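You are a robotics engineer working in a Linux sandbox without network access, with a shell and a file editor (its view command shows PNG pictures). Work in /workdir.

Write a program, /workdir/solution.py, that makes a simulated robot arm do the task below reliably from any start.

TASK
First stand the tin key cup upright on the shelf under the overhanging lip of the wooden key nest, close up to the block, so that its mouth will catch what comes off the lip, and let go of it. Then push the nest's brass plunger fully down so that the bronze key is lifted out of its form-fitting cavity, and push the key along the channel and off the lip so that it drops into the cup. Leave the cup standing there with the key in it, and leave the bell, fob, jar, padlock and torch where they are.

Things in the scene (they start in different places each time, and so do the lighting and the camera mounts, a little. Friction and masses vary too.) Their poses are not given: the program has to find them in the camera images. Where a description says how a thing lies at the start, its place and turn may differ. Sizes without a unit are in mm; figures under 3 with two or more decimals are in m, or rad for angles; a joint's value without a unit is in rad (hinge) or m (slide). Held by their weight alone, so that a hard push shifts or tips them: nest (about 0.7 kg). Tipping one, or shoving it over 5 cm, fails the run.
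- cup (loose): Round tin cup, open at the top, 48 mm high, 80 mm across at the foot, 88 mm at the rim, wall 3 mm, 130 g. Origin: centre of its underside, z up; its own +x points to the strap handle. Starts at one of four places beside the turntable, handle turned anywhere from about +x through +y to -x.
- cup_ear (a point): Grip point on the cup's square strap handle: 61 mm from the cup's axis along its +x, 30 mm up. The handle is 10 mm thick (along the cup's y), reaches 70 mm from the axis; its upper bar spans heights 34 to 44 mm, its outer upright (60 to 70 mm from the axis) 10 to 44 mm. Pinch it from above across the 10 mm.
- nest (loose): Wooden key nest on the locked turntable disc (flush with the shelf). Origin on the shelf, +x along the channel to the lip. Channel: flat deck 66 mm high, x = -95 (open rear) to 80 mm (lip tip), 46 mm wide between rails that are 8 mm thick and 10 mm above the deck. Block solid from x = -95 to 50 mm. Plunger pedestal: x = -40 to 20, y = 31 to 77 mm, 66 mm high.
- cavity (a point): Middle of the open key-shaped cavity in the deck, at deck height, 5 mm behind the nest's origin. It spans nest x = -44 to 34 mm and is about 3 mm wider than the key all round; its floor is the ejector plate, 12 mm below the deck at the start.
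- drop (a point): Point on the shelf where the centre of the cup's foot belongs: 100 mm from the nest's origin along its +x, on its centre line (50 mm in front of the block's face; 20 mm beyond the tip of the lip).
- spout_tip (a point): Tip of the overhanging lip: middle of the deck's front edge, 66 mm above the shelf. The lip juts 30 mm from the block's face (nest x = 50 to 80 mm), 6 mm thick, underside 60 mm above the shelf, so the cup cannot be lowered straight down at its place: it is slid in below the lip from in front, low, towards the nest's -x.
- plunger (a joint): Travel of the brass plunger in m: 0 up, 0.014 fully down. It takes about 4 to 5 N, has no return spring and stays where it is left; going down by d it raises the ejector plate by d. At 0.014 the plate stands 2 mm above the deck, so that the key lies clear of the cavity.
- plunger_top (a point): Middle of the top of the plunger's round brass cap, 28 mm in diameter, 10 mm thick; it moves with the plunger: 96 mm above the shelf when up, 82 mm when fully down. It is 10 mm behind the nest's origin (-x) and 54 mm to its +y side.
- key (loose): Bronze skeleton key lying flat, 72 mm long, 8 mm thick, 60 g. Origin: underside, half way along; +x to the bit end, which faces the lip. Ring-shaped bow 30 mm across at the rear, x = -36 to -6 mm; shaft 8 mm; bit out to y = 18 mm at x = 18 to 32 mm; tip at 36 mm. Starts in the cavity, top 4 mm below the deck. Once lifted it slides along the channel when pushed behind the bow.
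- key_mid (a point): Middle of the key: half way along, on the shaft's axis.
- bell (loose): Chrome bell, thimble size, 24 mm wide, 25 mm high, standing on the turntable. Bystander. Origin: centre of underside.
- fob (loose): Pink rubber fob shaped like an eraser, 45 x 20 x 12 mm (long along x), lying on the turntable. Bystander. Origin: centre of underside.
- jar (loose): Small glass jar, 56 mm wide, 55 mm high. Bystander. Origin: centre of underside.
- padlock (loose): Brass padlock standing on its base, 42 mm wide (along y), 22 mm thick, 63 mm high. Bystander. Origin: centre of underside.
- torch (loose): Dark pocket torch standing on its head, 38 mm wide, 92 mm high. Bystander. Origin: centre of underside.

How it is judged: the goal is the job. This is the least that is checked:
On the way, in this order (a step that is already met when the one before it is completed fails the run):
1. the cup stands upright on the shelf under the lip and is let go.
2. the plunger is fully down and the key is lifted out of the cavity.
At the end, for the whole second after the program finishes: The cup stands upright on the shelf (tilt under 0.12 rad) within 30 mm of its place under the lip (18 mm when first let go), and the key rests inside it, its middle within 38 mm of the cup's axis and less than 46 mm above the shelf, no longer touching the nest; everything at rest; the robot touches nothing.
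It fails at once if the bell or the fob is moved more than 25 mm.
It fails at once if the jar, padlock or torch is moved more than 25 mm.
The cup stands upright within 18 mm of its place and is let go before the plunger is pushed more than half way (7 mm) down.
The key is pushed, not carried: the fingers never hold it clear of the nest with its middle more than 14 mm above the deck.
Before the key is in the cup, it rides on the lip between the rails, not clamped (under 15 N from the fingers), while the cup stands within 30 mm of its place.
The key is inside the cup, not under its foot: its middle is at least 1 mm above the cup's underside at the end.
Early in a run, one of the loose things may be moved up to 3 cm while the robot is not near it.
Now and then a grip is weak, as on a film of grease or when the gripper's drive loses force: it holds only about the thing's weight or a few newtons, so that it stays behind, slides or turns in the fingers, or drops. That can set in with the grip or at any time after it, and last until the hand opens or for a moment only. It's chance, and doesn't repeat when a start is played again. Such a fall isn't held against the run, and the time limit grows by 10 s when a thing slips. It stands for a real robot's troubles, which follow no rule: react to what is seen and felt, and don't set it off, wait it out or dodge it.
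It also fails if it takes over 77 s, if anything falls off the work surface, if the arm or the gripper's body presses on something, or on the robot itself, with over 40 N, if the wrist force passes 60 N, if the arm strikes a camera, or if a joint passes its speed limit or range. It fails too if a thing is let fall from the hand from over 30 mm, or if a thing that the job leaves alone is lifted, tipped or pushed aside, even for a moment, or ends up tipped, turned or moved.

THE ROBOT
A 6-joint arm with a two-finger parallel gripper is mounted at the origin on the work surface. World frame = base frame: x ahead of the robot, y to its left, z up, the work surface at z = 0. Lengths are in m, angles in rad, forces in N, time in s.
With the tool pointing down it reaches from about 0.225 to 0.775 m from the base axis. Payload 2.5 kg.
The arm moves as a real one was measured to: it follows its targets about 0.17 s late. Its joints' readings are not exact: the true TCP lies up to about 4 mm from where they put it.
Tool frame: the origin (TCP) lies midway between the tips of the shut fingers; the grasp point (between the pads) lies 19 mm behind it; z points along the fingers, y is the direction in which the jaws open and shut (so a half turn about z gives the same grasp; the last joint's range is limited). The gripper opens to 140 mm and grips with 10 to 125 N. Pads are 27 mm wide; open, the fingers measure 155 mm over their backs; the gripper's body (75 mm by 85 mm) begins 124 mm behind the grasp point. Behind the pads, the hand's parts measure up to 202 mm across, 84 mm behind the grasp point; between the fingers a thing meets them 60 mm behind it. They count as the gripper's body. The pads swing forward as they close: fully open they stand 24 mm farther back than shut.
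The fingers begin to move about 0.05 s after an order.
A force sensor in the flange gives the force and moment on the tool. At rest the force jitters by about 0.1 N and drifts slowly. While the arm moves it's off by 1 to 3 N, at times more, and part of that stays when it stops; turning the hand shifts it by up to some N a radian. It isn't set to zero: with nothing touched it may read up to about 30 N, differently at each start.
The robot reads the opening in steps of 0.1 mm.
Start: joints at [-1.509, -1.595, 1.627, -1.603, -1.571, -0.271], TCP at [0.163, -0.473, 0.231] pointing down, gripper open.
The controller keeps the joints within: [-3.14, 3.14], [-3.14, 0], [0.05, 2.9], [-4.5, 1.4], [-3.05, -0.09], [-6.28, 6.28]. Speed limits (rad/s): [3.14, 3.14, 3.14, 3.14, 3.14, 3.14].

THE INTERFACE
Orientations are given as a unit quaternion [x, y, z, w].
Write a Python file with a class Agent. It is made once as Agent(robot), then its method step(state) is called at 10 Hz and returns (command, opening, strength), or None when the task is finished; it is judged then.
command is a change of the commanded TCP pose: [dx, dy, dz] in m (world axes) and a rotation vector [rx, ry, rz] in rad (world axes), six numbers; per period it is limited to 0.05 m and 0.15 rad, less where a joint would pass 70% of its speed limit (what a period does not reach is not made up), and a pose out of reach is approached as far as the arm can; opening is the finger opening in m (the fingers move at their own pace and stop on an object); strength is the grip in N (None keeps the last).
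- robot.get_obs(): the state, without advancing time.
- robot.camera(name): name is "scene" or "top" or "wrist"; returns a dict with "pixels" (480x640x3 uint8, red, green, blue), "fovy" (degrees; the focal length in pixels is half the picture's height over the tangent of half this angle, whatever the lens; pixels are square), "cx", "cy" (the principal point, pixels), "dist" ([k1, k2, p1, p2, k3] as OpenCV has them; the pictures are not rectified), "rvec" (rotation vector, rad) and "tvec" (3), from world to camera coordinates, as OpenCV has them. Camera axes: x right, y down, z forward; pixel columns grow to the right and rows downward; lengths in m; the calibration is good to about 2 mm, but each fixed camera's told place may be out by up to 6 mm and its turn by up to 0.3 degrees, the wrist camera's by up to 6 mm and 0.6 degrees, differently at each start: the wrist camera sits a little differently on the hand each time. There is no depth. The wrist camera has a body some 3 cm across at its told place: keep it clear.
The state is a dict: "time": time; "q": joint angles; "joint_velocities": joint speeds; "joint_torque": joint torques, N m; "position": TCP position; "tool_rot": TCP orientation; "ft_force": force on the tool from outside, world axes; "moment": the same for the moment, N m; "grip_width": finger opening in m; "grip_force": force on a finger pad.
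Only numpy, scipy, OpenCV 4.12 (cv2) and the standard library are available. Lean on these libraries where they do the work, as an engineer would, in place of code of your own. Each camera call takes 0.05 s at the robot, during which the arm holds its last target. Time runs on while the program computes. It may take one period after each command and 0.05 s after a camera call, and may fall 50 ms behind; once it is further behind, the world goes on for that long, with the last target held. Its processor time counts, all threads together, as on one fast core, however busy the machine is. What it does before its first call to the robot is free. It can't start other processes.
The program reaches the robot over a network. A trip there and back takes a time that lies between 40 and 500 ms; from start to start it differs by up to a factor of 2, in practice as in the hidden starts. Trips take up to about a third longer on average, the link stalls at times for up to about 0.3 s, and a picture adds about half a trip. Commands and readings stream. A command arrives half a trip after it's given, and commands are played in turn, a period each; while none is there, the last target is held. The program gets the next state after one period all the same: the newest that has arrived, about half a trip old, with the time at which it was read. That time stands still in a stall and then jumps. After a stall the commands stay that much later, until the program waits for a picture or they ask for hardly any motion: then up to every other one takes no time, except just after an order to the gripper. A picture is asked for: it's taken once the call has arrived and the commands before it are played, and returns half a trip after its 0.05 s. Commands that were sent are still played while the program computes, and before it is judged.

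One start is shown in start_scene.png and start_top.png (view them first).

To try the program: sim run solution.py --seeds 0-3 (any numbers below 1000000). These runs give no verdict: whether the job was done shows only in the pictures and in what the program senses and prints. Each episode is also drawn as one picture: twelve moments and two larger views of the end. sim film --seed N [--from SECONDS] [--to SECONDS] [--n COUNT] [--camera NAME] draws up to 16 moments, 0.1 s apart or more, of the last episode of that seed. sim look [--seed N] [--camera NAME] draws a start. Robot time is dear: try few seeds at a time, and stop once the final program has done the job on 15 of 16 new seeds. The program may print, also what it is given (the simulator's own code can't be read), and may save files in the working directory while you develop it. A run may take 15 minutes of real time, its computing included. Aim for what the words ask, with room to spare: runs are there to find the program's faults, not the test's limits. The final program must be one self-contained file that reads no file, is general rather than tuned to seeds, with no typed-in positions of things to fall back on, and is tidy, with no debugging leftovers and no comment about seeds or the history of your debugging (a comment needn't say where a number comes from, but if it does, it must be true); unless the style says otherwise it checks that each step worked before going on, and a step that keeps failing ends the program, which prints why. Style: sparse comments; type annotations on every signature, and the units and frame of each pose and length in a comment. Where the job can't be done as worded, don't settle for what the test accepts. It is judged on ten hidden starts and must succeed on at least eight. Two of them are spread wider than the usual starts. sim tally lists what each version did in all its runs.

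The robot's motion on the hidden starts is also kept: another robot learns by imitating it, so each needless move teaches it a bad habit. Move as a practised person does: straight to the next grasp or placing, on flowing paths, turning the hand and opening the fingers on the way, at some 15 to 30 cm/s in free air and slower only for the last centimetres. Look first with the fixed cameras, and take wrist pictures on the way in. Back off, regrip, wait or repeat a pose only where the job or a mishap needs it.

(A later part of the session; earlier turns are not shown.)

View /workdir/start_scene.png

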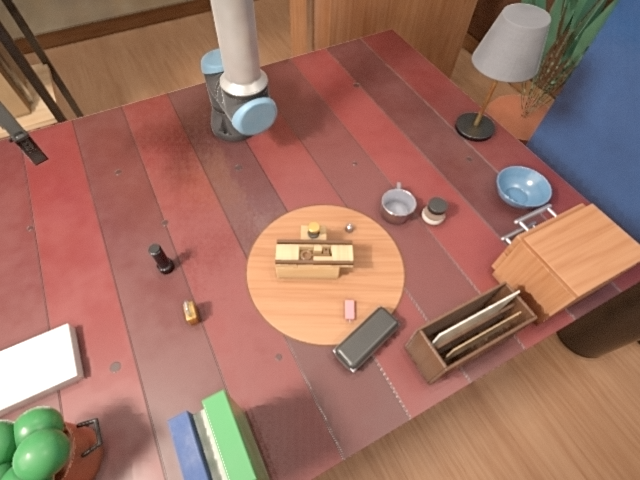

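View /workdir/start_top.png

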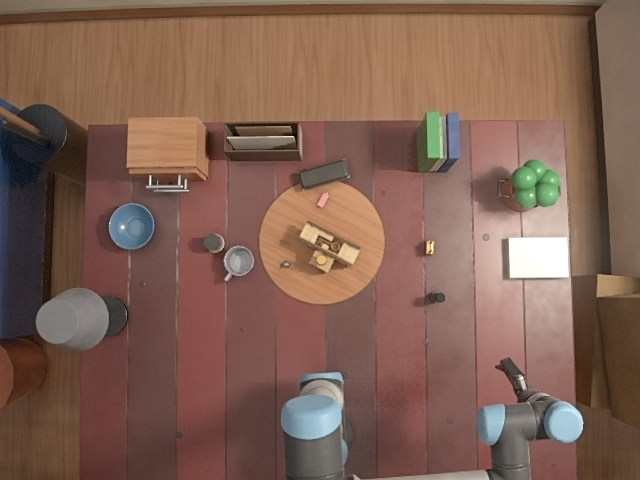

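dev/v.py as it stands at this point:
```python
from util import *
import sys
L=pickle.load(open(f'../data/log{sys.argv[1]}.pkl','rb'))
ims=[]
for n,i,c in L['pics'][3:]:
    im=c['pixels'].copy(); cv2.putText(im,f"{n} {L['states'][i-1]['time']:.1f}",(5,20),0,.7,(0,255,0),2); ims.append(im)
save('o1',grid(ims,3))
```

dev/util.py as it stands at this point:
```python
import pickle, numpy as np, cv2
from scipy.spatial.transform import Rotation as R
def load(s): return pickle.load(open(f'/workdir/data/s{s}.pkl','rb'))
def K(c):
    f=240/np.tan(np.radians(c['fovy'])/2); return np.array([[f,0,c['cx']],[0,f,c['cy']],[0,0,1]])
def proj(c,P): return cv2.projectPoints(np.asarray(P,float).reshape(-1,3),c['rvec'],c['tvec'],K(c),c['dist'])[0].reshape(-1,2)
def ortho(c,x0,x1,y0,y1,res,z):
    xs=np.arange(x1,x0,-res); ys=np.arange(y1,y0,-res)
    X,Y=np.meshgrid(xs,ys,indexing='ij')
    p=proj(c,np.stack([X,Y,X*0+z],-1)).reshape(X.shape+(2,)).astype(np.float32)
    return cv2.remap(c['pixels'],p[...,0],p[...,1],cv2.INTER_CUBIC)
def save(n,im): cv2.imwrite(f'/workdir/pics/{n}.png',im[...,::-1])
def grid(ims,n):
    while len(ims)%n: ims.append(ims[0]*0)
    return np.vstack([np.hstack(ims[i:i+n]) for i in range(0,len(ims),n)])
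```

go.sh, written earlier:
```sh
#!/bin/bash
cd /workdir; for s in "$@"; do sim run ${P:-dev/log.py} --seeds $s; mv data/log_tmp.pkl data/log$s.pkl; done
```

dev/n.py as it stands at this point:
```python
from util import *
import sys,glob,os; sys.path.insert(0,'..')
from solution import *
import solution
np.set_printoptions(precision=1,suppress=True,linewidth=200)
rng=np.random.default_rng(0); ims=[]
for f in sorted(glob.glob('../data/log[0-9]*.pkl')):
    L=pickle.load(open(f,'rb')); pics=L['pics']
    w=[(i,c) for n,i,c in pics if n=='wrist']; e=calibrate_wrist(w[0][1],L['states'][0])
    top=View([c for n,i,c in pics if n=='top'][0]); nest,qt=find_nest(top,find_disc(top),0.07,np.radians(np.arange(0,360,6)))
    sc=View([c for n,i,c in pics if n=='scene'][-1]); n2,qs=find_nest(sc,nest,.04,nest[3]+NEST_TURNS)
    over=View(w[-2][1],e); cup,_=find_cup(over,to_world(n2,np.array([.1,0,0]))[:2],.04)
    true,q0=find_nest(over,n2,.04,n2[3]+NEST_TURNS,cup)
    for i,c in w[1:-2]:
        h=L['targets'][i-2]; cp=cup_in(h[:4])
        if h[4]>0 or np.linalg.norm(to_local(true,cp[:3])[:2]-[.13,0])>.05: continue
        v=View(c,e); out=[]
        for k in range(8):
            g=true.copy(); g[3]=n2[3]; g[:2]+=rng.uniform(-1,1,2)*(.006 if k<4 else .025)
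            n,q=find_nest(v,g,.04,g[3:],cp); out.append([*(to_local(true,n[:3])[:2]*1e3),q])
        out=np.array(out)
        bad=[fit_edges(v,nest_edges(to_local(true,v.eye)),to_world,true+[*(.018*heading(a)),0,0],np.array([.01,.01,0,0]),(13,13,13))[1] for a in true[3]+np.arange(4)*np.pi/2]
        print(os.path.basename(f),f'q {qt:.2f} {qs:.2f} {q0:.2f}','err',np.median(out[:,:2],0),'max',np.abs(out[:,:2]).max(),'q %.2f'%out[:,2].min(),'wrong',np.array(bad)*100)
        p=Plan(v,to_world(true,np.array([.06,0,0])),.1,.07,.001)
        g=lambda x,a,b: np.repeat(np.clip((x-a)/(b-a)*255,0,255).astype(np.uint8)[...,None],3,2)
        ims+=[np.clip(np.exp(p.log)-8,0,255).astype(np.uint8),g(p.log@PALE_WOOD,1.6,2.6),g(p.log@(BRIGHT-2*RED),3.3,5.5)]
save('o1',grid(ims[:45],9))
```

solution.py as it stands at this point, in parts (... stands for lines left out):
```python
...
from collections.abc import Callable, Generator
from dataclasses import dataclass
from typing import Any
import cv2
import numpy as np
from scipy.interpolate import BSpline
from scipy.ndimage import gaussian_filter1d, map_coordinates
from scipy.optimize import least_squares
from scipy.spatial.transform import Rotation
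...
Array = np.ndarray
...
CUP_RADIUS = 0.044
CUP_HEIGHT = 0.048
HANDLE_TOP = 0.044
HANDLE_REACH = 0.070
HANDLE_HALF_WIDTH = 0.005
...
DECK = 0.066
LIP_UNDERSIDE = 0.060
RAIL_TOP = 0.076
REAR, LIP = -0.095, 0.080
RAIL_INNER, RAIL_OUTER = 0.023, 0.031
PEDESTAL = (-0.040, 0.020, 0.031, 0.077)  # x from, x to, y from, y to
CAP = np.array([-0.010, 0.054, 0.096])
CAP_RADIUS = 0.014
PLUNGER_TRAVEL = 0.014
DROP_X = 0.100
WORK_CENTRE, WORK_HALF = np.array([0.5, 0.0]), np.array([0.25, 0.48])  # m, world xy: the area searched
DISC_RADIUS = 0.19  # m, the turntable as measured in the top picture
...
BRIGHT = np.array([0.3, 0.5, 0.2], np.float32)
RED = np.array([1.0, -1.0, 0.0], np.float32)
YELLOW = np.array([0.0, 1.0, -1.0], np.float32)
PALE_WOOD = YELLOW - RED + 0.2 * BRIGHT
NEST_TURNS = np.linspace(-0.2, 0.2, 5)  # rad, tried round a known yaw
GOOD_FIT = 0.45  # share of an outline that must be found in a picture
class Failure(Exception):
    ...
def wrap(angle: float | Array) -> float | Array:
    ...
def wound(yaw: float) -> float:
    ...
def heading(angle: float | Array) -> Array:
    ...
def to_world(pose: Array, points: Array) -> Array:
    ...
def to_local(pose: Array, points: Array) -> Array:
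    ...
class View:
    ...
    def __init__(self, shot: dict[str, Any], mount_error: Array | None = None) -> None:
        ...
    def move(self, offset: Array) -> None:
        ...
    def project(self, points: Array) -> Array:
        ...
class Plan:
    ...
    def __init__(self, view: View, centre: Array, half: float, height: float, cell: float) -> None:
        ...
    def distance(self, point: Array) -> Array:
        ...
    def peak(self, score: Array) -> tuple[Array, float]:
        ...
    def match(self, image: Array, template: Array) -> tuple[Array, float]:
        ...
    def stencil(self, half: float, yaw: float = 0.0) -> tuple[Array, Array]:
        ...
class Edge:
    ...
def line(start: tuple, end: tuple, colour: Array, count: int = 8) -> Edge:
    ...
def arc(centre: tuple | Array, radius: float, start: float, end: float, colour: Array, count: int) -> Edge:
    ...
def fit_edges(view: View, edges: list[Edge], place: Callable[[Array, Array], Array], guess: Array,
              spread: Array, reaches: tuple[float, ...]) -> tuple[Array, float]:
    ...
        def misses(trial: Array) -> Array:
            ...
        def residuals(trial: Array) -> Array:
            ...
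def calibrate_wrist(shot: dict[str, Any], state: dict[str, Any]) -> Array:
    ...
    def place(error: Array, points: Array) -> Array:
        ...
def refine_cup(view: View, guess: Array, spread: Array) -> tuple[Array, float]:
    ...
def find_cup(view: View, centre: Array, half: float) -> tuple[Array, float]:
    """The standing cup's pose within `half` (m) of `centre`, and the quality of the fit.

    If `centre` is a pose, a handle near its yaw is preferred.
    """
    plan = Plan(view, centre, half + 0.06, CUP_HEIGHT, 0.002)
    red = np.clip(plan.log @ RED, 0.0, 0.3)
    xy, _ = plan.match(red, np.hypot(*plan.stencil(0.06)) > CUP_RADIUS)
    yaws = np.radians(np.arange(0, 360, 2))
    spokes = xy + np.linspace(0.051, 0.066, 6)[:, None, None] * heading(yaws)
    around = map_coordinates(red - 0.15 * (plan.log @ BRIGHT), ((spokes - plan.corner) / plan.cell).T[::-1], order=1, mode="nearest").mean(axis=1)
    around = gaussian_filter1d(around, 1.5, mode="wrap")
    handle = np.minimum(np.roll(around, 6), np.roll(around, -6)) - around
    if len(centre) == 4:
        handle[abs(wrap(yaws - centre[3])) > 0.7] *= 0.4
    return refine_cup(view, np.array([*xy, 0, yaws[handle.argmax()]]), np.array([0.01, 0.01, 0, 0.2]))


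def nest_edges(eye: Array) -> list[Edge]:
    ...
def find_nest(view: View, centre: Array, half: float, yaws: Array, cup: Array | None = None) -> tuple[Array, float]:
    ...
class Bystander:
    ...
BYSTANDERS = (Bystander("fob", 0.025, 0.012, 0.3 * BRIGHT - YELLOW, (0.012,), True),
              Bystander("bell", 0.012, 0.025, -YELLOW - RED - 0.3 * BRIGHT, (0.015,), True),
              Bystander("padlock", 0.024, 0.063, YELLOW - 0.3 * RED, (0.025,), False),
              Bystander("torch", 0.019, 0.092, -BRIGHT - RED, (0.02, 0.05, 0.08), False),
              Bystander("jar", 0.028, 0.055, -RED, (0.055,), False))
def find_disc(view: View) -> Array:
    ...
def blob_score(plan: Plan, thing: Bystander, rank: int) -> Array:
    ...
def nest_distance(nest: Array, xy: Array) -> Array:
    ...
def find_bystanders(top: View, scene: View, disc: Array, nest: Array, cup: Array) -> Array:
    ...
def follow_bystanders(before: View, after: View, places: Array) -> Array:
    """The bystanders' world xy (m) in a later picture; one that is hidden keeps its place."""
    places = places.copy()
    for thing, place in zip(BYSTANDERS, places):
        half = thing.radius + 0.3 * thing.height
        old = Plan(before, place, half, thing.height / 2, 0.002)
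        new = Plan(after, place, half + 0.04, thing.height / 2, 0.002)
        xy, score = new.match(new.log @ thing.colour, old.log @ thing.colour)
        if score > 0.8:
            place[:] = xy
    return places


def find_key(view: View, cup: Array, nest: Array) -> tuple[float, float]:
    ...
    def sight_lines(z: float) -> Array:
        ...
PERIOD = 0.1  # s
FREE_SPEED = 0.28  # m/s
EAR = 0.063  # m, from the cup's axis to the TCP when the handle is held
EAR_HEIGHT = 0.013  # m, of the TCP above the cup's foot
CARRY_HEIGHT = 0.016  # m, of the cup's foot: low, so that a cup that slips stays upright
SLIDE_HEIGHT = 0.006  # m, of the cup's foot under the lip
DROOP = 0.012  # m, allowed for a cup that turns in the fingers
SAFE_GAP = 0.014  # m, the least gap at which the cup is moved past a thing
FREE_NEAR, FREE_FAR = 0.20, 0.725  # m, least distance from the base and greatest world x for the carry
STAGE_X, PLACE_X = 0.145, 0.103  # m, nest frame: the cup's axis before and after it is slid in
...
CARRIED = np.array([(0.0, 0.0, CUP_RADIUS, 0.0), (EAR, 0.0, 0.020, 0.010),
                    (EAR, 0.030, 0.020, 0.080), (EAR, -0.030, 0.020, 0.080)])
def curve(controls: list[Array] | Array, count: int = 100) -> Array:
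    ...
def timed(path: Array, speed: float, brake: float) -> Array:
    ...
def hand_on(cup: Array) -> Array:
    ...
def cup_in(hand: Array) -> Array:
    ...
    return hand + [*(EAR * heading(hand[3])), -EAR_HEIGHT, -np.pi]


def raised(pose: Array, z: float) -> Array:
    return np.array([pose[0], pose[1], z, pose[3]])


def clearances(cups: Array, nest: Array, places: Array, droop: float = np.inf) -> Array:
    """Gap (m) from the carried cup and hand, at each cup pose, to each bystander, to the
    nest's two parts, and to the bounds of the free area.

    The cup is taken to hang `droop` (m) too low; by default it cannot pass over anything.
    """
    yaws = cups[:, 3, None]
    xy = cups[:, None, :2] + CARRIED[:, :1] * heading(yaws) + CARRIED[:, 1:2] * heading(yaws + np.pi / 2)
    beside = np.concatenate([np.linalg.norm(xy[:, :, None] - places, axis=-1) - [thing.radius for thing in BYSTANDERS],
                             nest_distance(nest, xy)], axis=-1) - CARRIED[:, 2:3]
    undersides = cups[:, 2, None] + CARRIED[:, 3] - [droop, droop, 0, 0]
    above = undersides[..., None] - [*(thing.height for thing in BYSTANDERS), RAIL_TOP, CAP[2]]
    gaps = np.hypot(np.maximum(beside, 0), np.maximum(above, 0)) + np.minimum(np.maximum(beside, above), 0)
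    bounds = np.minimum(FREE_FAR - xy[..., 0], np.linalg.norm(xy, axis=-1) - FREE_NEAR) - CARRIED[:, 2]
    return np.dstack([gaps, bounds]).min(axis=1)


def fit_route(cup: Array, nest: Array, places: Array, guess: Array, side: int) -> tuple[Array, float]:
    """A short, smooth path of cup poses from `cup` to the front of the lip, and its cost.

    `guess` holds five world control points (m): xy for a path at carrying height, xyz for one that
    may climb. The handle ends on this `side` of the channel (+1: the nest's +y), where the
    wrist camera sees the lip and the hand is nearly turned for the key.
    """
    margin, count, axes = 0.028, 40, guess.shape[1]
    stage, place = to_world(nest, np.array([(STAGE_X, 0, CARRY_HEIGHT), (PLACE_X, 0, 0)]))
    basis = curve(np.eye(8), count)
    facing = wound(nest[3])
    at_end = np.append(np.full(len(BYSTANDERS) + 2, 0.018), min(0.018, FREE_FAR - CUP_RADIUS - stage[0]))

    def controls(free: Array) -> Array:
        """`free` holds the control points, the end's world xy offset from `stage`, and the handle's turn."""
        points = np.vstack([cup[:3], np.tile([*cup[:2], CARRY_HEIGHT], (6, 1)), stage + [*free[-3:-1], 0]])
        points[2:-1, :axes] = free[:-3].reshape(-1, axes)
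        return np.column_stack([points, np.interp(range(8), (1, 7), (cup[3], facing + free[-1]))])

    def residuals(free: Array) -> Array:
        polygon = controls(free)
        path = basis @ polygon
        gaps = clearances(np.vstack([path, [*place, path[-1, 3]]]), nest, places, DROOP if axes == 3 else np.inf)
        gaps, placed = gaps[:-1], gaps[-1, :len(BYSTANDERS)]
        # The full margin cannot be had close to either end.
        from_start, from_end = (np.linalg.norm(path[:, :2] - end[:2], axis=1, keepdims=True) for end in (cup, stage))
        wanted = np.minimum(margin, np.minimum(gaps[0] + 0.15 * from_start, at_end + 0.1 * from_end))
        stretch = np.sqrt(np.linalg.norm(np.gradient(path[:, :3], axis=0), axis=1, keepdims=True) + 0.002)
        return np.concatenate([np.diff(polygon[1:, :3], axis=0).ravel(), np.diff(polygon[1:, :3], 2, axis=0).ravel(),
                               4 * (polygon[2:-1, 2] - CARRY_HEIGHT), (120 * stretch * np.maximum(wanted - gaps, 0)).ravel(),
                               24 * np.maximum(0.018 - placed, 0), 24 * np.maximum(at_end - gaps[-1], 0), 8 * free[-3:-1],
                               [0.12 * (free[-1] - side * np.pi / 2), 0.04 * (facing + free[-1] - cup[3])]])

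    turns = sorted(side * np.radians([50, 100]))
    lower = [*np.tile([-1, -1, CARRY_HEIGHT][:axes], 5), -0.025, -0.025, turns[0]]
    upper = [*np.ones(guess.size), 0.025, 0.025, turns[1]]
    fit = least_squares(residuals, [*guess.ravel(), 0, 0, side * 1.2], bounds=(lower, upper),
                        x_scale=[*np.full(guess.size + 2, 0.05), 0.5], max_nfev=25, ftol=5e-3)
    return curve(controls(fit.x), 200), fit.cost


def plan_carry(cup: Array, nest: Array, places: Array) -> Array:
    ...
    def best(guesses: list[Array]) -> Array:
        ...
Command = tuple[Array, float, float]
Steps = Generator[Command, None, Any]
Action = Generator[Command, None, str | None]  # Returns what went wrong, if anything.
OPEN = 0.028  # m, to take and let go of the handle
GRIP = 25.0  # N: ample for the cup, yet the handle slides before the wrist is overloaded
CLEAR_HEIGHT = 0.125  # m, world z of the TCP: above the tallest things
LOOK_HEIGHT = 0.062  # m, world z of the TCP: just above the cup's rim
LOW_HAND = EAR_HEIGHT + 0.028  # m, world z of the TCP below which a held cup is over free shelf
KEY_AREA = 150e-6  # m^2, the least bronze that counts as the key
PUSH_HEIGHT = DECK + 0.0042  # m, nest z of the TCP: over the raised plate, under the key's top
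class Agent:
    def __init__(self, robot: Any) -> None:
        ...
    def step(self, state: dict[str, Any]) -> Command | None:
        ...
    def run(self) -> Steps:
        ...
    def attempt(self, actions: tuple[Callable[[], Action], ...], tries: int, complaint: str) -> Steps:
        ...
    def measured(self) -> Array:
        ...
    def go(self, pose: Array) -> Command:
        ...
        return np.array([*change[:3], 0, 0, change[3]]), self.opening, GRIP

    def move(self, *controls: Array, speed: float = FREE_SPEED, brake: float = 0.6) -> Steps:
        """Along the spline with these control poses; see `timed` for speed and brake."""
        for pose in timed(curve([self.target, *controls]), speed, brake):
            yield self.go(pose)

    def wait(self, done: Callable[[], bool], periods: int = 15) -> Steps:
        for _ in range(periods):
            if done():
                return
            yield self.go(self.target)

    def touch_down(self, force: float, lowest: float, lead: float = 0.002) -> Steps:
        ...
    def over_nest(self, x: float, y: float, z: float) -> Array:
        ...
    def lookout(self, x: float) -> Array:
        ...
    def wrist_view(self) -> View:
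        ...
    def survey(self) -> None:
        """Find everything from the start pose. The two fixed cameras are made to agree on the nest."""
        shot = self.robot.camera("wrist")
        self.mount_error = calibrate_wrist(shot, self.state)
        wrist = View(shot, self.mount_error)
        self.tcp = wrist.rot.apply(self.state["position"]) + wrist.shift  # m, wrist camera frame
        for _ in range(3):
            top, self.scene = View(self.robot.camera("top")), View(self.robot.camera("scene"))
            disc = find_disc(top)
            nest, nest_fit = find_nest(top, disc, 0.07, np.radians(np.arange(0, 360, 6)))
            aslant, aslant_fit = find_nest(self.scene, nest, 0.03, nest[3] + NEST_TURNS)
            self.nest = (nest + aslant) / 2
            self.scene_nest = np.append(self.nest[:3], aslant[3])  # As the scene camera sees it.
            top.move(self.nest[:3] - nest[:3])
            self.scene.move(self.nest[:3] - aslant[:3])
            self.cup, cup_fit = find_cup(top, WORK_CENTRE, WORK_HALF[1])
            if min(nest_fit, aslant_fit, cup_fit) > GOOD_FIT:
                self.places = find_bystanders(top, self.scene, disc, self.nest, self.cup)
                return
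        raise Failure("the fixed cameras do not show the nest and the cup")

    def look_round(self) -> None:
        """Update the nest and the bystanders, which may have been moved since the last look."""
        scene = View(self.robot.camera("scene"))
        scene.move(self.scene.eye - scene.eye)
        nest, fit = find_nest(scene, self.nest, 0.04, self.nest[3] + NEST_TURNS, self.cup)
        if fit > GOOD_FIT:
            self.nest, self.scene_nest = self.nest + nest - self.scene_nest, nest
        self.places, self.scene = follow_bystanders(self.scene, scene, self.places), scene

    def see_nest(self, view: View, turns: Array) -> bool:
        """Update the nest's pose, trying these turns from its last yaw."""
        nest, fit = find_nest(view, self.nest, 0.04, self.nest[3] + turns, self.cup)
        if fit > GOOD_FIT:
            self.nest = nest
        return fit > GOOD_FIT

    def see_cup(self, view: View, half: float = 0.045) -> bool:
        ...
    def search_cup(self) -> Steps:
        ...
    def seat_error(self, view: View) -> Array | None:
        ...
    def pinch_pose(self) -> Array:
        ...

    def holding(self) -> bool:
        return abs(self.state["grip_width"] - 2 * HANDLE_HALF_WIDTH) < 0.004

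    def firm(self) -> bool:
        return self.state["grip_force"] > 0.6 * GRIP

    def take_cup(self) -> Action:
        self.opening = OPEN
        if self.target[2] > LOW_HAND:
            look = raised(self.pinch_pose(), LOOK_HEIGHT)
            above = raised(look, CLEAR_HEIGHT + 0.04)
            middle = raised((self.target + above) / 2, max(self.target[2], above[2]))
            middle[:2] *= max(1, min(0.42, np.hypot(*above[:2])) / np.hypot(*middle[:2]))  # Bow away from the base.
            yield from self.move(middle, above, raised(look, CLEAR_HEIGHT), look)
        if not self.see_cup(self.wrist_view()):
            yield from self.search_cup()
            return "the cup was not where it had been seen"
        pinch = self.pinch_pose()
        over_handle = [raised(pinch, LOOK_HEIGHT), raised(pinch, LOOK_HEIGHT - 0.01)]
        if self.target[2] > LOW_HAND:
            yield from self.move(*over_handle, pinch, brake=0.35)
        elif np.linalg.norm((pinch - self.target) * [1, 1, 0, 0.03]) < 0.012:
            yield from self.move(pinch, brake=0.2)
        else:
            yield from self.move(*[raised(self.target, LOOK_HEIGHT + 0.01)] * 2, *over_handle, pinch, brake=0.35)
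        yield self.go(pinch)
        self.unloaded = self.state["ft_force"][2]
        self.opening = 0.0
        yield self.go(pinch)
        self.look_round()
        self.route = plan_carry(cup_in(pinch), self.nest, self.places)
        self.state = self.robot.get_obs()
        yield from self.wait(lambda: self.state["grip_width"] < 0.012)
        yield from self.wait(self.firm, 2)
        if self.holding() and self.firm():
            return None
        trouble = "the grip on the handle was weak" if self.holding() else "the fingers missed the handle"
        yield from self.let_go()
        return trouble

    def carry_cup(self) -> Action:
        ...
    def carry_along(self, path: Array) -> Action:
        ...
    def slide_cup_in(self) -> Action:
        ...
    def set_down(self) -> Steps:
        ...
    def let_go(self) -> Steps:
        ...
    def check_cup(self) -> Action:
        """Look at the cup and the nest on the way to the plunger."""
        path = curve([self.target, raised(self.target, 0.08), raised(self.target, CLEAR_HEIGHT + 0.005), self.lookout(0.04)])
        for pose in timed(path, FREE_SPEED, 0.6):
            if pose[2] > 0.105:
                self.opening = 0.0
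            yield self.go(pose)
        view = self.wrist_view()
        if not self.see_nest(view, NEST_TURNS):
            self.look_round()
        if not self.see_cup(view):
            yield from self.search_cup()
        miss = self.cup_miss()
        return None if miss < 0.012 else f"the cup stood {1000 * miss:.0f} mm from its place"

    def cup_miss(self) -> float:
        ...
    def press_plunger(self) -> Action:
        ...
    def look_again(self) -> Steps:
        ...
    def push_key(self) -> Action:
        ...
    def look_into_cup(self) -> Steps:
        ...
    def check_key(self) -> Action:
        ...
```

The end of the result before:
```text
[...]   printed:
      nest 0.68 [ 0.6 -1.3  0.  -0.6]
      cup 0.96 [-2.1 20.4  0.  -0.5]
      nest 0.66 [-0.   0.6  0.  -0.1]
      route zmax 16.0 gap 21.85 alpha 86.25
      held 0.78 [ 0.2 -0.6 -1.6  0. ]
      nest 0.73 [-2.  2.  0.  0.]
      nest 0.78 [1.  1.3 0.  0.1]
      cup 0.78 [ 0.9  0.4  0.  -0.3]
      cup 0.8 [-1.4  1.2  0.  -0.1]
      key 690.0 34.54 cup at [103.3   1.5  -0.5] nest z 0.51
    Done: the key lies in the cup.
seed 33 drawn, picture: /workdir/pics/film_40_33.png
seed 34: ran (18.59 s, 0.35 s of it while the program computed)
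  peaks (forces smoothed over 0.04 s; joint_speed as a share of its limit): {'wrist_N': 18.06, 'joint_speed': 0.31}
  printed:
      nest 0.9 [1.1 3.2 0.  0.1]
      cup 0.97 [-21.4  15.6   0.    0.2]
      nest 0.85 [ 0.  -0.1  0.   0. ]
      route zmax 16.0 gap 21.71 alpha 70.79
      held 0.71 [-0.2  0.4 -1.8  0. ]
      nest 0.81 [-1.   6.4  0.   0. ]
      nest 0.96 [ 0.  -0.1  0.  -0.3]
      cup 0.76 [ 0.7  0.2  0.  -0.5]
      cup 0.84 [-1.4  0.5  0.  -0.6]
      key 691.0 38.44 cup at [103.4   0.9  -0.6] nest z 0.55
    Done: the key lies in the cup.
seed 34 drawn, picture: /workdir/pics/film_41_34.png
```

```bash
cd /workdir; python3 - <<'E'
s=open('solution.py').read()
def rep(a,b):
    global s
    assert s.count(a)==1,a
    s=s.replace(a,b)
a=s.index("def clearances"); b=s.index("def fit_route")
s=s[:a]+'''def clearances(cups: Array, nest: Array, places: Array, droop: float = np.inf, parts: Array = CARRIED) -> Array:
    """Gaps (m) from `parts`, a row per cup pose: to each bystander, the nest's two parts, and the free area's bounds.

    The cup is taken to hang `droop` (m) too low; by default it cannot pass over anything.
    """
    yaws = cups[:, 3, None]
    xy = cups[:, None, :2] + parts[:, :1] * heading(yaws) + parts[:, 1:2] * heading(yaws + np.pi / 2)
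    beside = np.concatenate([np.linalg.norm(xy[:, :, None] - places, axis=-1) - [thing.radius for thing in BYSTANDERS],
                             nest_distance(nest, xy)], axis=-1) - parts[:, 2:3]
    undersides = cups[:, 2, None] + parts[:, 3] - np.where(parts[:, 3] < CUP_HEIGHT, droop, 0)
    above = undersides[..., None] - [*(thing.height for thing in BYSTANDERS), RAIL_TOP, CAP[2]]
    gaps = np.hypot(np.maximum(beside, 0), np.maximum(above, 0)) + np.minimum(np.maximum(beside, above), 0)
    bounds = np.minimum(FREE_FAR - xy[..., 0], np.linalg.norm(xy, axis=-1) - FREE_NEAR) - parts[:, 2]
    return np.dstack([gaps, bounds]).min(axis=1)


'''+s[b:]
rep('''        if self.target[2] > LOW_HAND:
            look = raised(self.pinch_pose(), LOOK_HEIGHT)
            above = raised(look, CLEAR_HEIGHT + 0.04)
            middle = raised((self.target + above) / 2, max(self.target[2], above[2]))
            middle[:2] *= max(1, min(0.42, np.hypot(*above[:2])) / np.hypot(*middle[:2]))  # Bow away from the base.
            yield from self.move(middle, above, raised(look, CLEAR_HEIGHT), look)
''','''        from_above = self.target[2] > LOW_HAND
        if from_above and self.handle_blocked():
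            yield from self.draw_cup_clear()
        elif from_above:
            yield from self.come_down(raised(self.pinch_pose(), LOOK_HEIGHT))
        # This last look is from close by, where the cup will no longer be moved.
''')
rep('''        if self.target[2] > LOW_HAND:
            yield from self.move(*over_handle''','''        if from_above and self.handle_blocked():
            return "the handle was too close to something"
        if from_above:
            yield from self.move(*over_handle''')
rep('''    def take_cup(self)''','''    def handle_blocked(self) -> bool:
        return clearances(self.cup[None], self.nest, self.places, parts=CARRIED[1:])[0, :-1].min() < 0.007

    def draw_cup_clear(self) -> Steps:
        """Slide the cup to freer ground with the shut fingers in its mouth, and rise over its handle."""
        print("The handle is hemmed in: drawing the cup clear.")
        draw, slack = 0.035, 0.025  # m: the cup's travel, and the fingers' before they meet its wall
        self.opening = 0.0
        yaw = self.cup[3]
        yield from self.come_down(raised(self.pinch_pose(), LOOK_HEIGHT) - [*(0.025 * heading(yaw)), 0, 0])
        if not self.see_cup(self.wrist_view()):
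            return
        self.cup[3] = yaw  # The fingers hide the handle.
        ways = np.pad(heading(np.arange(16) * np.pi / 8), ((0, 0), (0, 2)))
        room = [clearances(self.cup + share * draw * ways, self.nest, self.places).min(axis=1) for share in (0.5, 1)]
        way = ways[np.argmax(np.minimum(room[0] + 0.01, room[1]))]
        inside = np.array([*self.cup[:2], 0.02, self.target[3]])
        yield from self.move(raised(inside, LOOK_HEIGHT), raised(inside, LOOK_HEIGHT), inside, brake=0.35)
        yield from self.move(inside + (slack + draw) * way, speed=0.08)
        self.cup += draw * way
        yield from self.move(self.target - 0.01 * way, raised(self.target - 0.01 * way, LOOK_HEIGHT + 0.005))
        self.opening = OPEN
        yield from self.move(raised(self.pinch_pose(), LOOK_HEIGHT))

    def take_cup(self)''')
rep('''    def wait(self''','''    def come_down(self, pose: Array) -> Steps:
        """Travel above everything, bowing away from the base, and arrive at `pose` from overhead."""
        above = raised(pose, CLEAR_HEIGHT + 0.04)
        middle = raised((self.target + above) / 2, max(self.target[2], above[2]))
        middle[:2] *= max(1, min(0.42, np.hypot(*above[:2])) / np.hypot(*middle[:2]))
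        lift = [raised(self.target, CLEAR_HEIGHT)] if self.target[2] < CLEAR_HEIGHT - 0.01 else []
        yield from self.move(*lift, middle, above, raised(pose, CLEAR_HEIGHT), pose)

    def wait(self''')
rep('''        if not self.see_nest(view, NEST_TURNS):
            self.look_round()
''','''        self.see_nest(view, NEST_TURNS)
''')
rep('''    def see_nest(self, view: View, turns: Array) -> bool:
        """Update the nest's pose, trying these turns from its last yaw."""''','''    def see_nest(self, view: View, turns: Array) -> None:
        """Update the nest's pose if the picture shows it well, trying these turns from its last yaw."""''')
rep('''            self.nest = nest
        return fit > GOOD_FIT
''','''            self.nest = nest
''')
rep("self.places, self.scene = follow_bystanders(self.scene, scene, self.places), scene","self.places = follow_bystanders(self.scene, scene, self.first_places)")
rep("self.places = find_bystanders(","self.places = self.first_places = find_bystanders(")
rep("since the last look","since the survey")
rep("        if score > 0.8:\n","        if score > 0.85 and np.linalg.norm(xy - place) > 0.006:\n")
rep("find_cup(top, WORK_CENTRE, WORK_HALF[1])","find_cup(top, WORK_CENTRE, WORK_HALF[1] + 0.03)")
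open('solution.py','w').write(s)
base=open('dev/log.py').read()
open('dev/f1.py','w').write(base+'''
# faults: blocked handle once, drop mid-carry, first push too high, key reported as leaning
_hb=S.Agent.handle_blocked; n={'hb':0,'carry':0,'push':0,'key':0}
def hb(self):
    n['hb']+=1; return n['hb']==1 or _hb(self)
S.Agent.handle_blocked=hb
_pk=S.Agent.push_key; H=S.PUSH_HEIGHT
def pk(self):
    n['push']+=1; S.PUSH_HEIGHT=H+(0.012 if n['push']==1 else 0); return (yield from _pk(self))
S.Agent.push_key=pk
_fk=S.find_key
def fk(*a):
    r=_fk(*a); n['key']+=1; return (r[0],0.02) if n['key']==2 else r
S.find_key=fk
_step=Agent.step
def step(self,state):
    c=_step(self,state)
    if c is not None and (n['carry'] or state['grip_force']>20):
        n['carry']+=1
        if 14<=n['carry']<=15: c=(c[0],0.05,c[2])
    return c
Agent.step=step
''')
E
P=dev/f1.py dev/go.sh 19
```

```text
seed 19: ran (37.53 s, 0.53 s of it while the program computed)
  peaks (forces smoothed over 0.04 s; joint_speed as a share of its limit): {'wrist_N': 16.14, 'joint_speed': 0.56}
  printed:
      nest 0.85 [-8.5 -4.3  0.   0.1]
    The handle is hemmed in: drawing the cup clear.
      cup 0.87 [ 0.6 -0.7  0.   3.2]
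      cup 0.83 [ 0.8  4.4  0.  12.8]
      nest 0.85 [ 0.7  0.1  0.  -0.4]
      route zmax 16.0 gap 23.5 alpha -72.38
      cup 0.92 [-7.9 11.6  0.  32. ]
    At 10.8 s the cup slipped out of the fingers.
      cup 0.84 [-0.1  0.3  0.   0.3]
      nest 0.85 [-0.4 -0.   0.   0.3]
      route zmax 16.0 gap 22.24 alpha -71.15
      held 0.72 [ 0.   0.2 -2.1  0. ]
      nest 0.97 [-1.4 -3.1  0.   0. ]
      nest 0.81 [-0.9  1.1  0.  -0.8]
      cup 0.78 [ 0.7  0.5  0.  -0.8]
      cup 0.64 [0.1 0.3 0.  5.6]
      key 0.0 0.0 cup at [103.2  -0.3  -0.2] nest z 0.2
    At 24.8 s no key was seen in the cup.
      cup 0.67 [ 0.2  1.5  0.  -1.2]
      key 738.0 34.76 cup at [104.7   0.1  -0.3] nest z 0.29
    The key seems to lean on the lip.
      cup 0.63 [-0.2 -0.5  0.  41.8]
      key 736.0 35.41 cup at [104.2   0.1  -0.3] nest z 0.29
    Done: the key lies in the cup.
seed 19 drawn, picture: /workdir/pics/film_42_19.png
1 run
```

View /workdir/pics/film_42_19.png

```bash
cd /workdir/dev; python3 v.py 19
```

View /workdir/pics/o1.png

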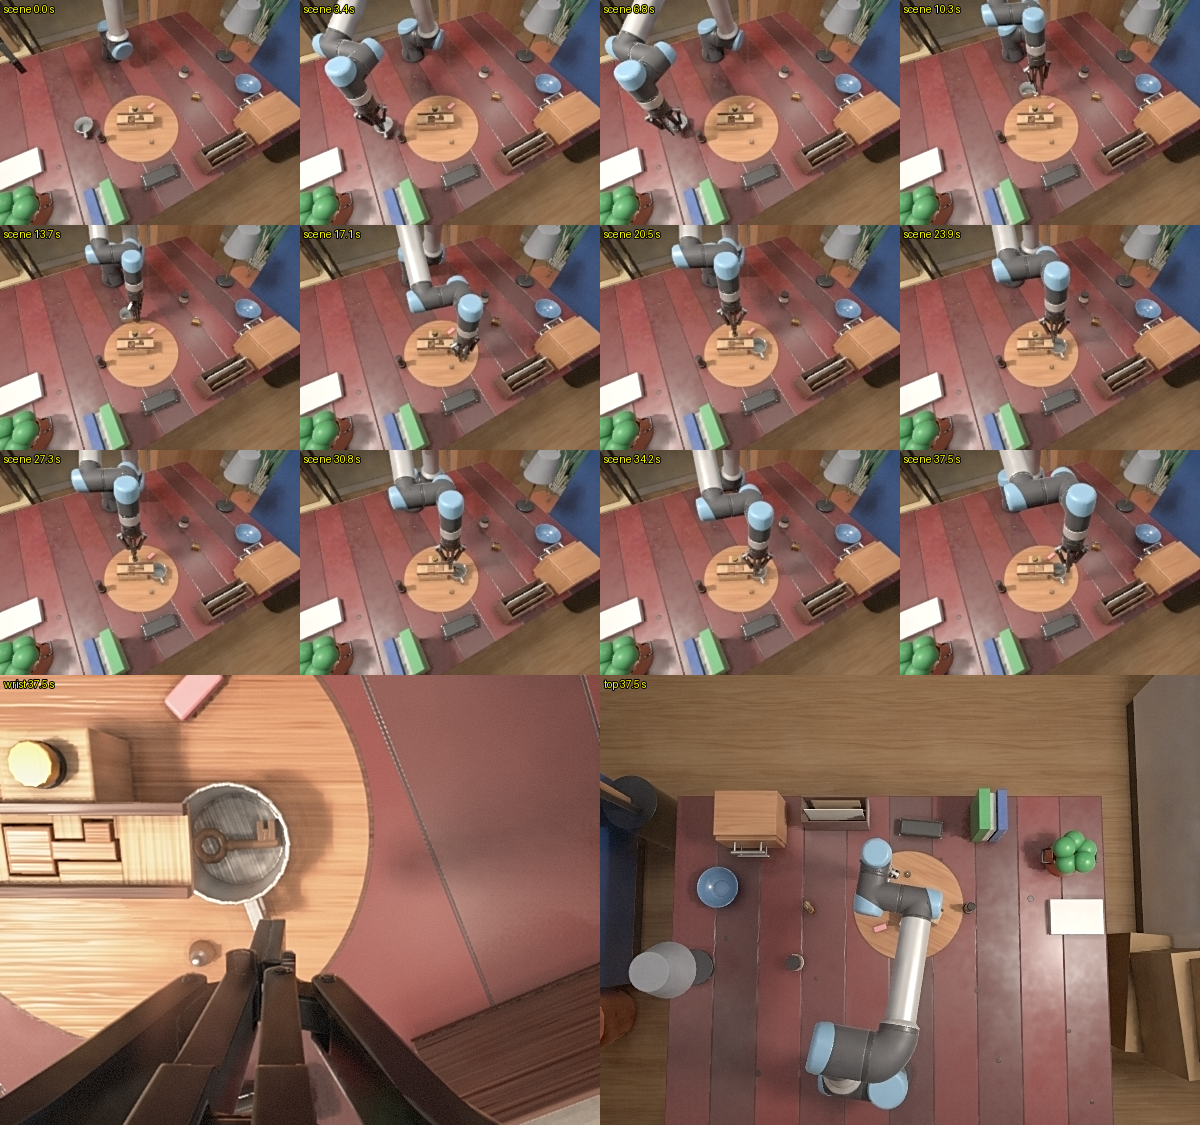

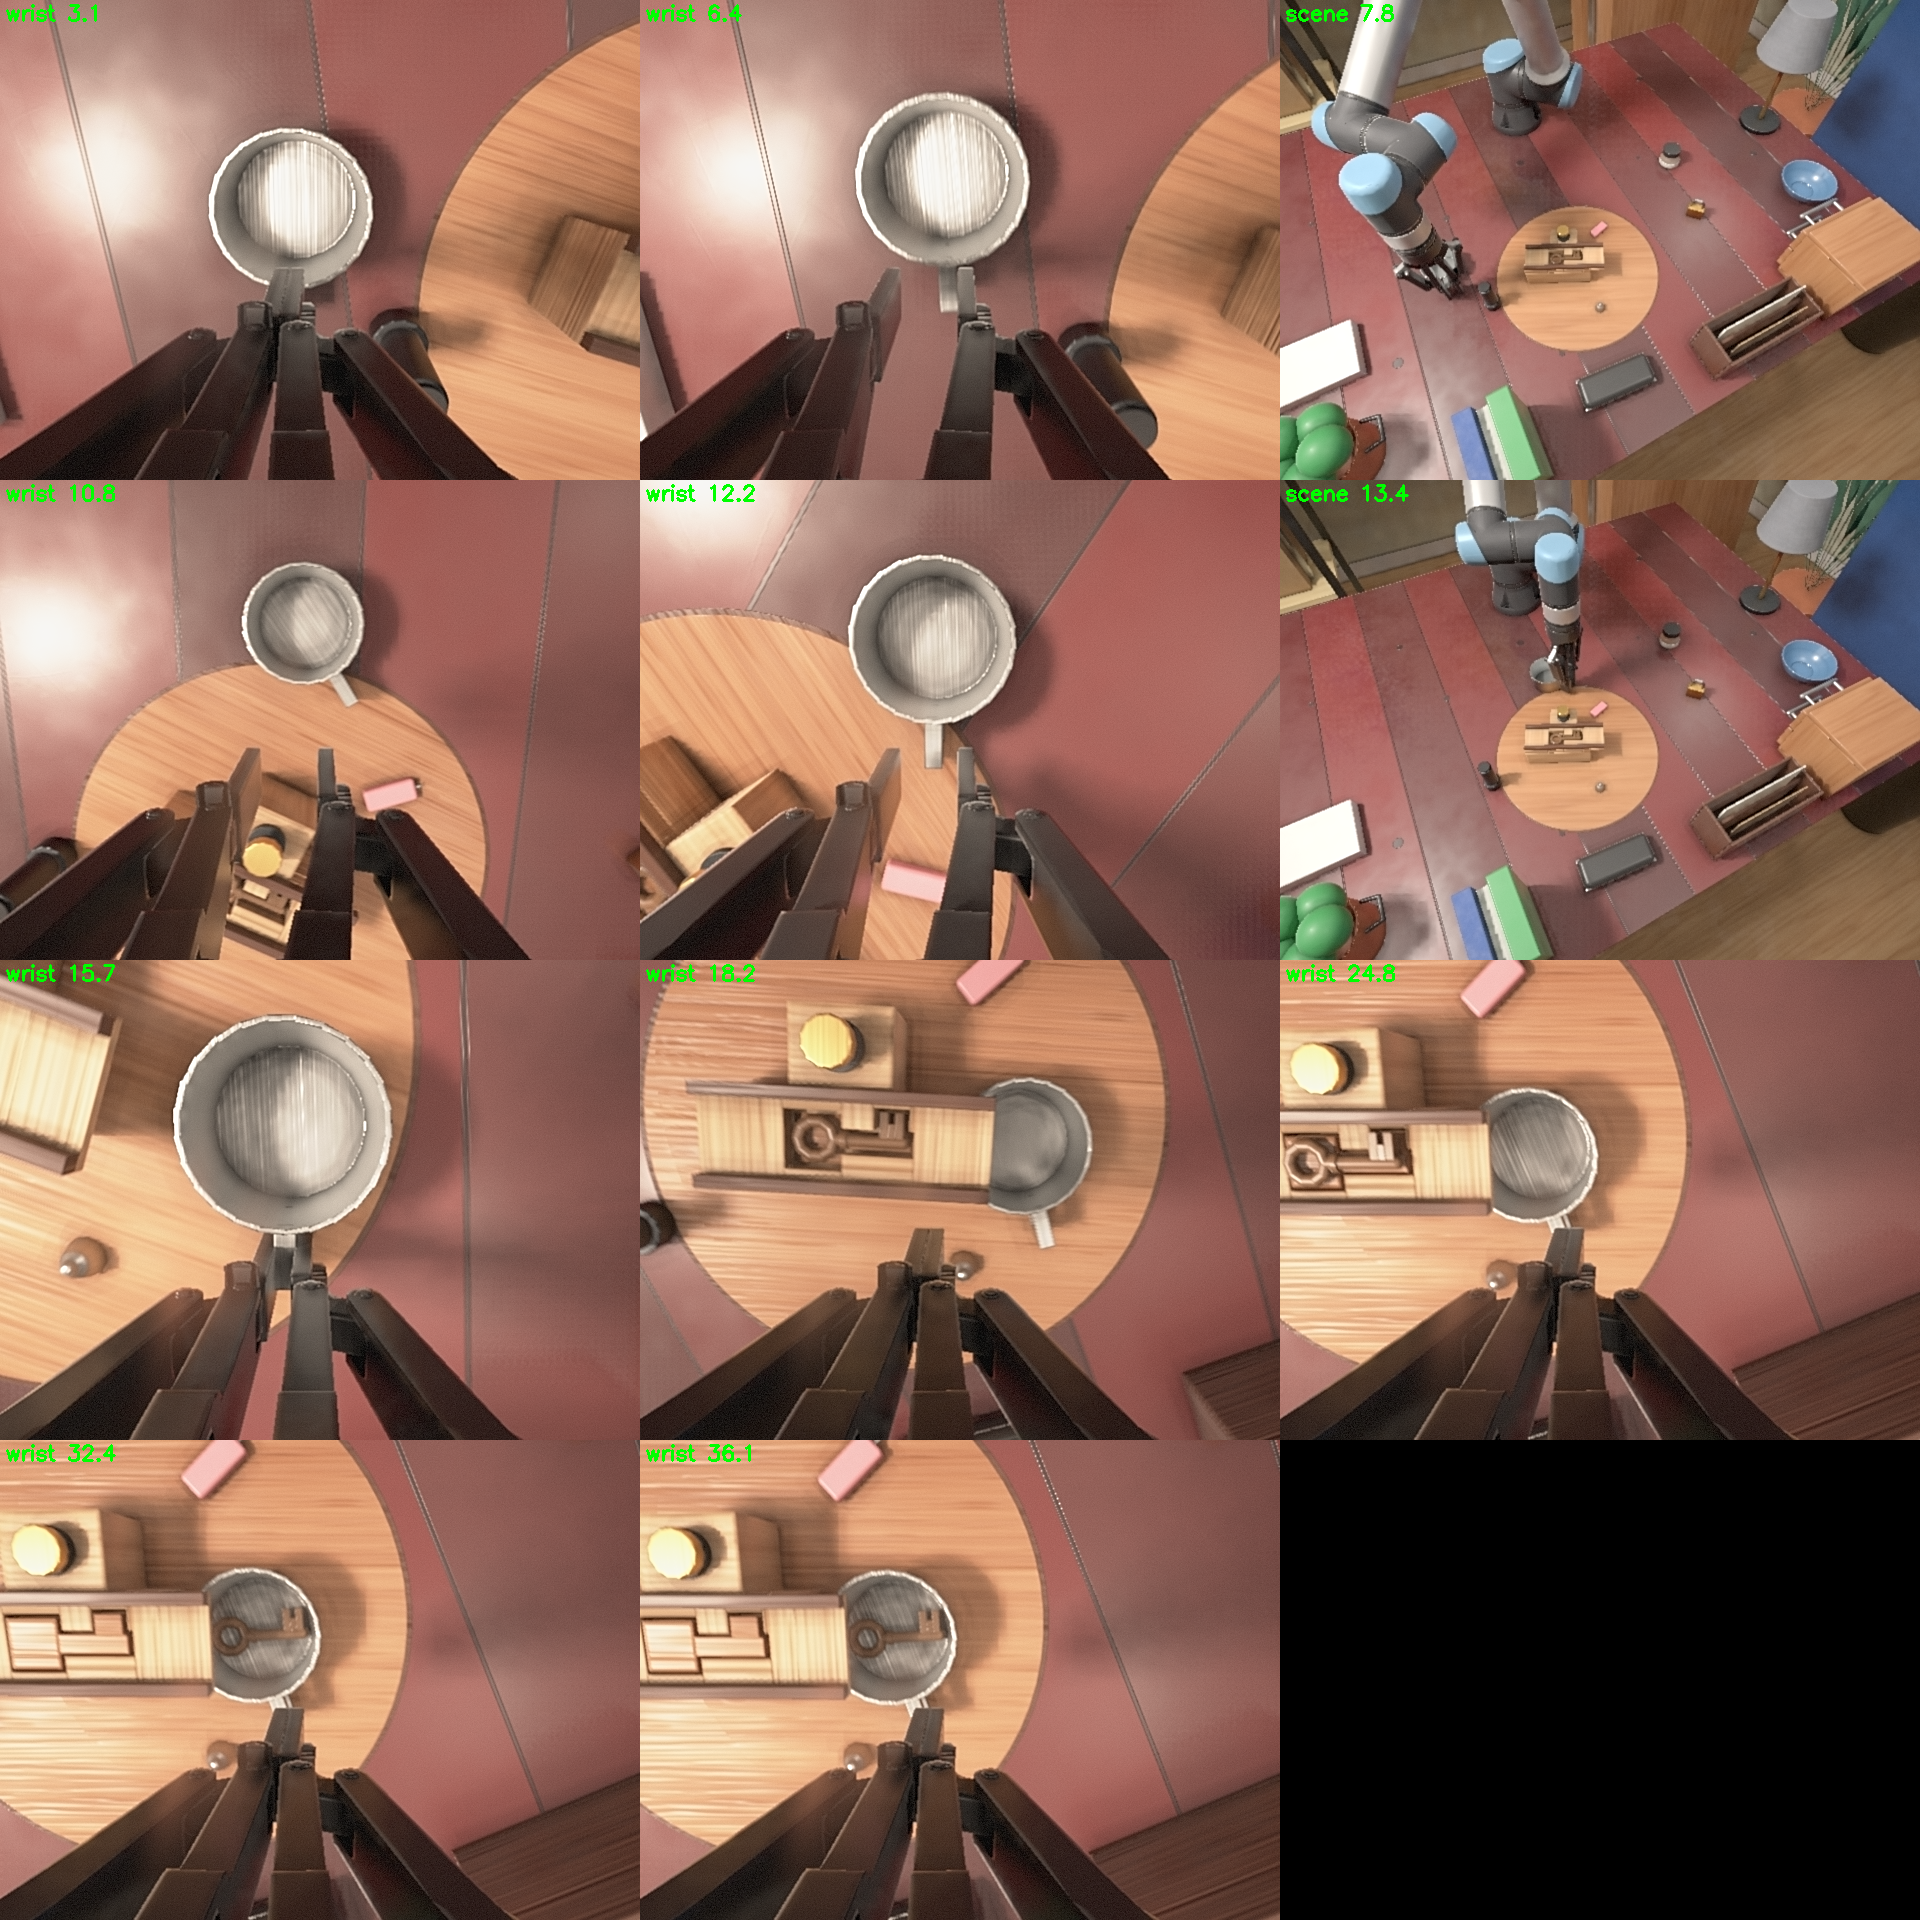

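```bash
cd /workdir; python3 - <<'E'
s=open('solution.py').read()
s=s.replace("handle[abs(wrap(yaws - centre[3])) > 0.7] *= 0.4","handle[abs(wrap(yaws - centre[3])) > 0.15] *= 0.4")
open('solution.py','w').write(s)
E
cd dev; cat > g.py <<'E'
from util import *
import sys,glob; sys.path.insert(0,'..')
from solution import *
rng=np.random.default_rng(0)
def glare(c,v,cup,centre,sig):
    m=np.zeros((480,640),np.uint8)
    for P in (arc((0,0,.048),.044,0,6.28,RED,40).points,np.array([(.04,-.005,.044),(.07,-.005,.044),(.07,.005,.044),(.04,.005,.044)])):
        cv2.fillPoly(m,[np.round(v.project(to_world(cup,P))*16).astype(np.int32)],255,cv2.LINE_AA,4)
    u=v.project(centre[None])[0]; Y,X=np.mgrid[:480,:640]
    a=.92*np.exp(-((X-u[0])**2+(Y-u[1])**2)/2/sig**2)*(1-m/255)*(c['pixels'].max(-1)>70)
    im=c['pixels']+(np.array([255,248,238])-c['pixels'])*a[...,None]
    return {**c,'pixels':np.clip(im+rng.normal(0,2,im.shape),0,255).astype(np.uint8)}
res=[];ims=[]
for f in sorted(glob.glob('../data/log[0-9]*.pkl')):
    L=pickle.load(open(f,'rb')); w=[c for n,i,c in L['pics'] if n=='wrist']; e=calibrate_wrist(w[0],L['states'][0])
    if '19' in f: continue
    top=View([c for n,i,c in L['pics'] if n=='top'][0]); c0,_=find_cup(top,WORK_CENTRE,.51); v=View(w[1],e); cup,q=find_cup(v,c0,.045)
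    for k in range(10):
        g=glare(w[1],v,cup,to_world(cup,np.array([.06,0,0]))+[*rng.normal(0,.04,2),0],75)
        c,q=find_cup(View(g,e),c0,.045); d=np.linalg.norm(hand_on(c)[:2]-hand_on(cup)[:2])*1e3; res.append((d,q))
        if d>3 or q<.5: ims.append(cv2.putText(g['pixels'][::2,::2].copy(),f'{d:.0f} {q:.2f}',(5,20),0,.7,(0,255,0),2))
res=np.array(res); print('wrist',len(res),np.percentile(res[:,0],[50,90,99,100]),np.percentile(res[:,1],[0,5,50]),(res[:,0]>5).sum())
bad=0;S=[]
for s in range(24):
    d=load(s); v=View(d['top']); cup,q=find_cup(v,WORK_CENTRE,.51)
    g=glare(d['top'],v,cup,cup[:3]+[*rng.normal(0,.05,2),0],55); c,q=find_cup(View(g),WORK_CENTRE,.51)
    c2,q2=find_cup(View(d['scene']),WORK_CENTRE,.51)
    print(s,'top',round(np.linalg.norm(hand_on(c)[:2]-hand_on(cup)[:2])*1e3),round(q,2),'scene',round(np.linalg.norm(hand_on(c2)[:2]-hand_on(cup)[:2])*1e3),round(q2,2),end=' | ')
if ims: save('o1',grid(ims[:20],5))
E
python3 g.py
```

```text
wrist 100 [ 0.45278577 31.20821378 48.93077829 57.43594046] [0.11842105 0.5        0.75657895] 37
0 top 15 0.49 scene 11 0.93 | 1 top 502 0.57 scene 14 0.99 | 2 top 514 0.45 scene 9 0.97 | 3 top 759 0.51 scene 2 0.99 | 4 top 595 0.51 scene 5 0.75 | 5 top 228 0.34 scene 5 0.83 | 6 top 715 0.57 scene 7 0.88 | 7 top 268 0.47 scene 5 0.95 | 8 top 470 0.57 scene 8 0.97 | 9 top 486 0.46 scene 15 0.68 | 10 top 540 0.51 scene 3 0.7 | 11 top 632 0.43 scene 6 1.0 | 12 top 51 0.25 scene 10 0.99 | 13 top 109 0.32 scene 7 0.97 | 14 top 674 0.24 scene 1 1.0 | 15 top 681 0.45 scene 2 1.0 | 16 top 4 0.45 scene 15 0.99 | 17 top 456 0.43 scene 14 0.75 | 18 top 15 0.46 scene 6 1.0 | 19 top 301 0.46 scene 10 1.0 | 20 top 522 0.5 scene 6 0.88 | 21 top 917 0.55 scene 12 0.92 | 22 top 457 0.46 scene 6 0.97 | 23 top 680 0.45 scene 6 0.97 |
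```

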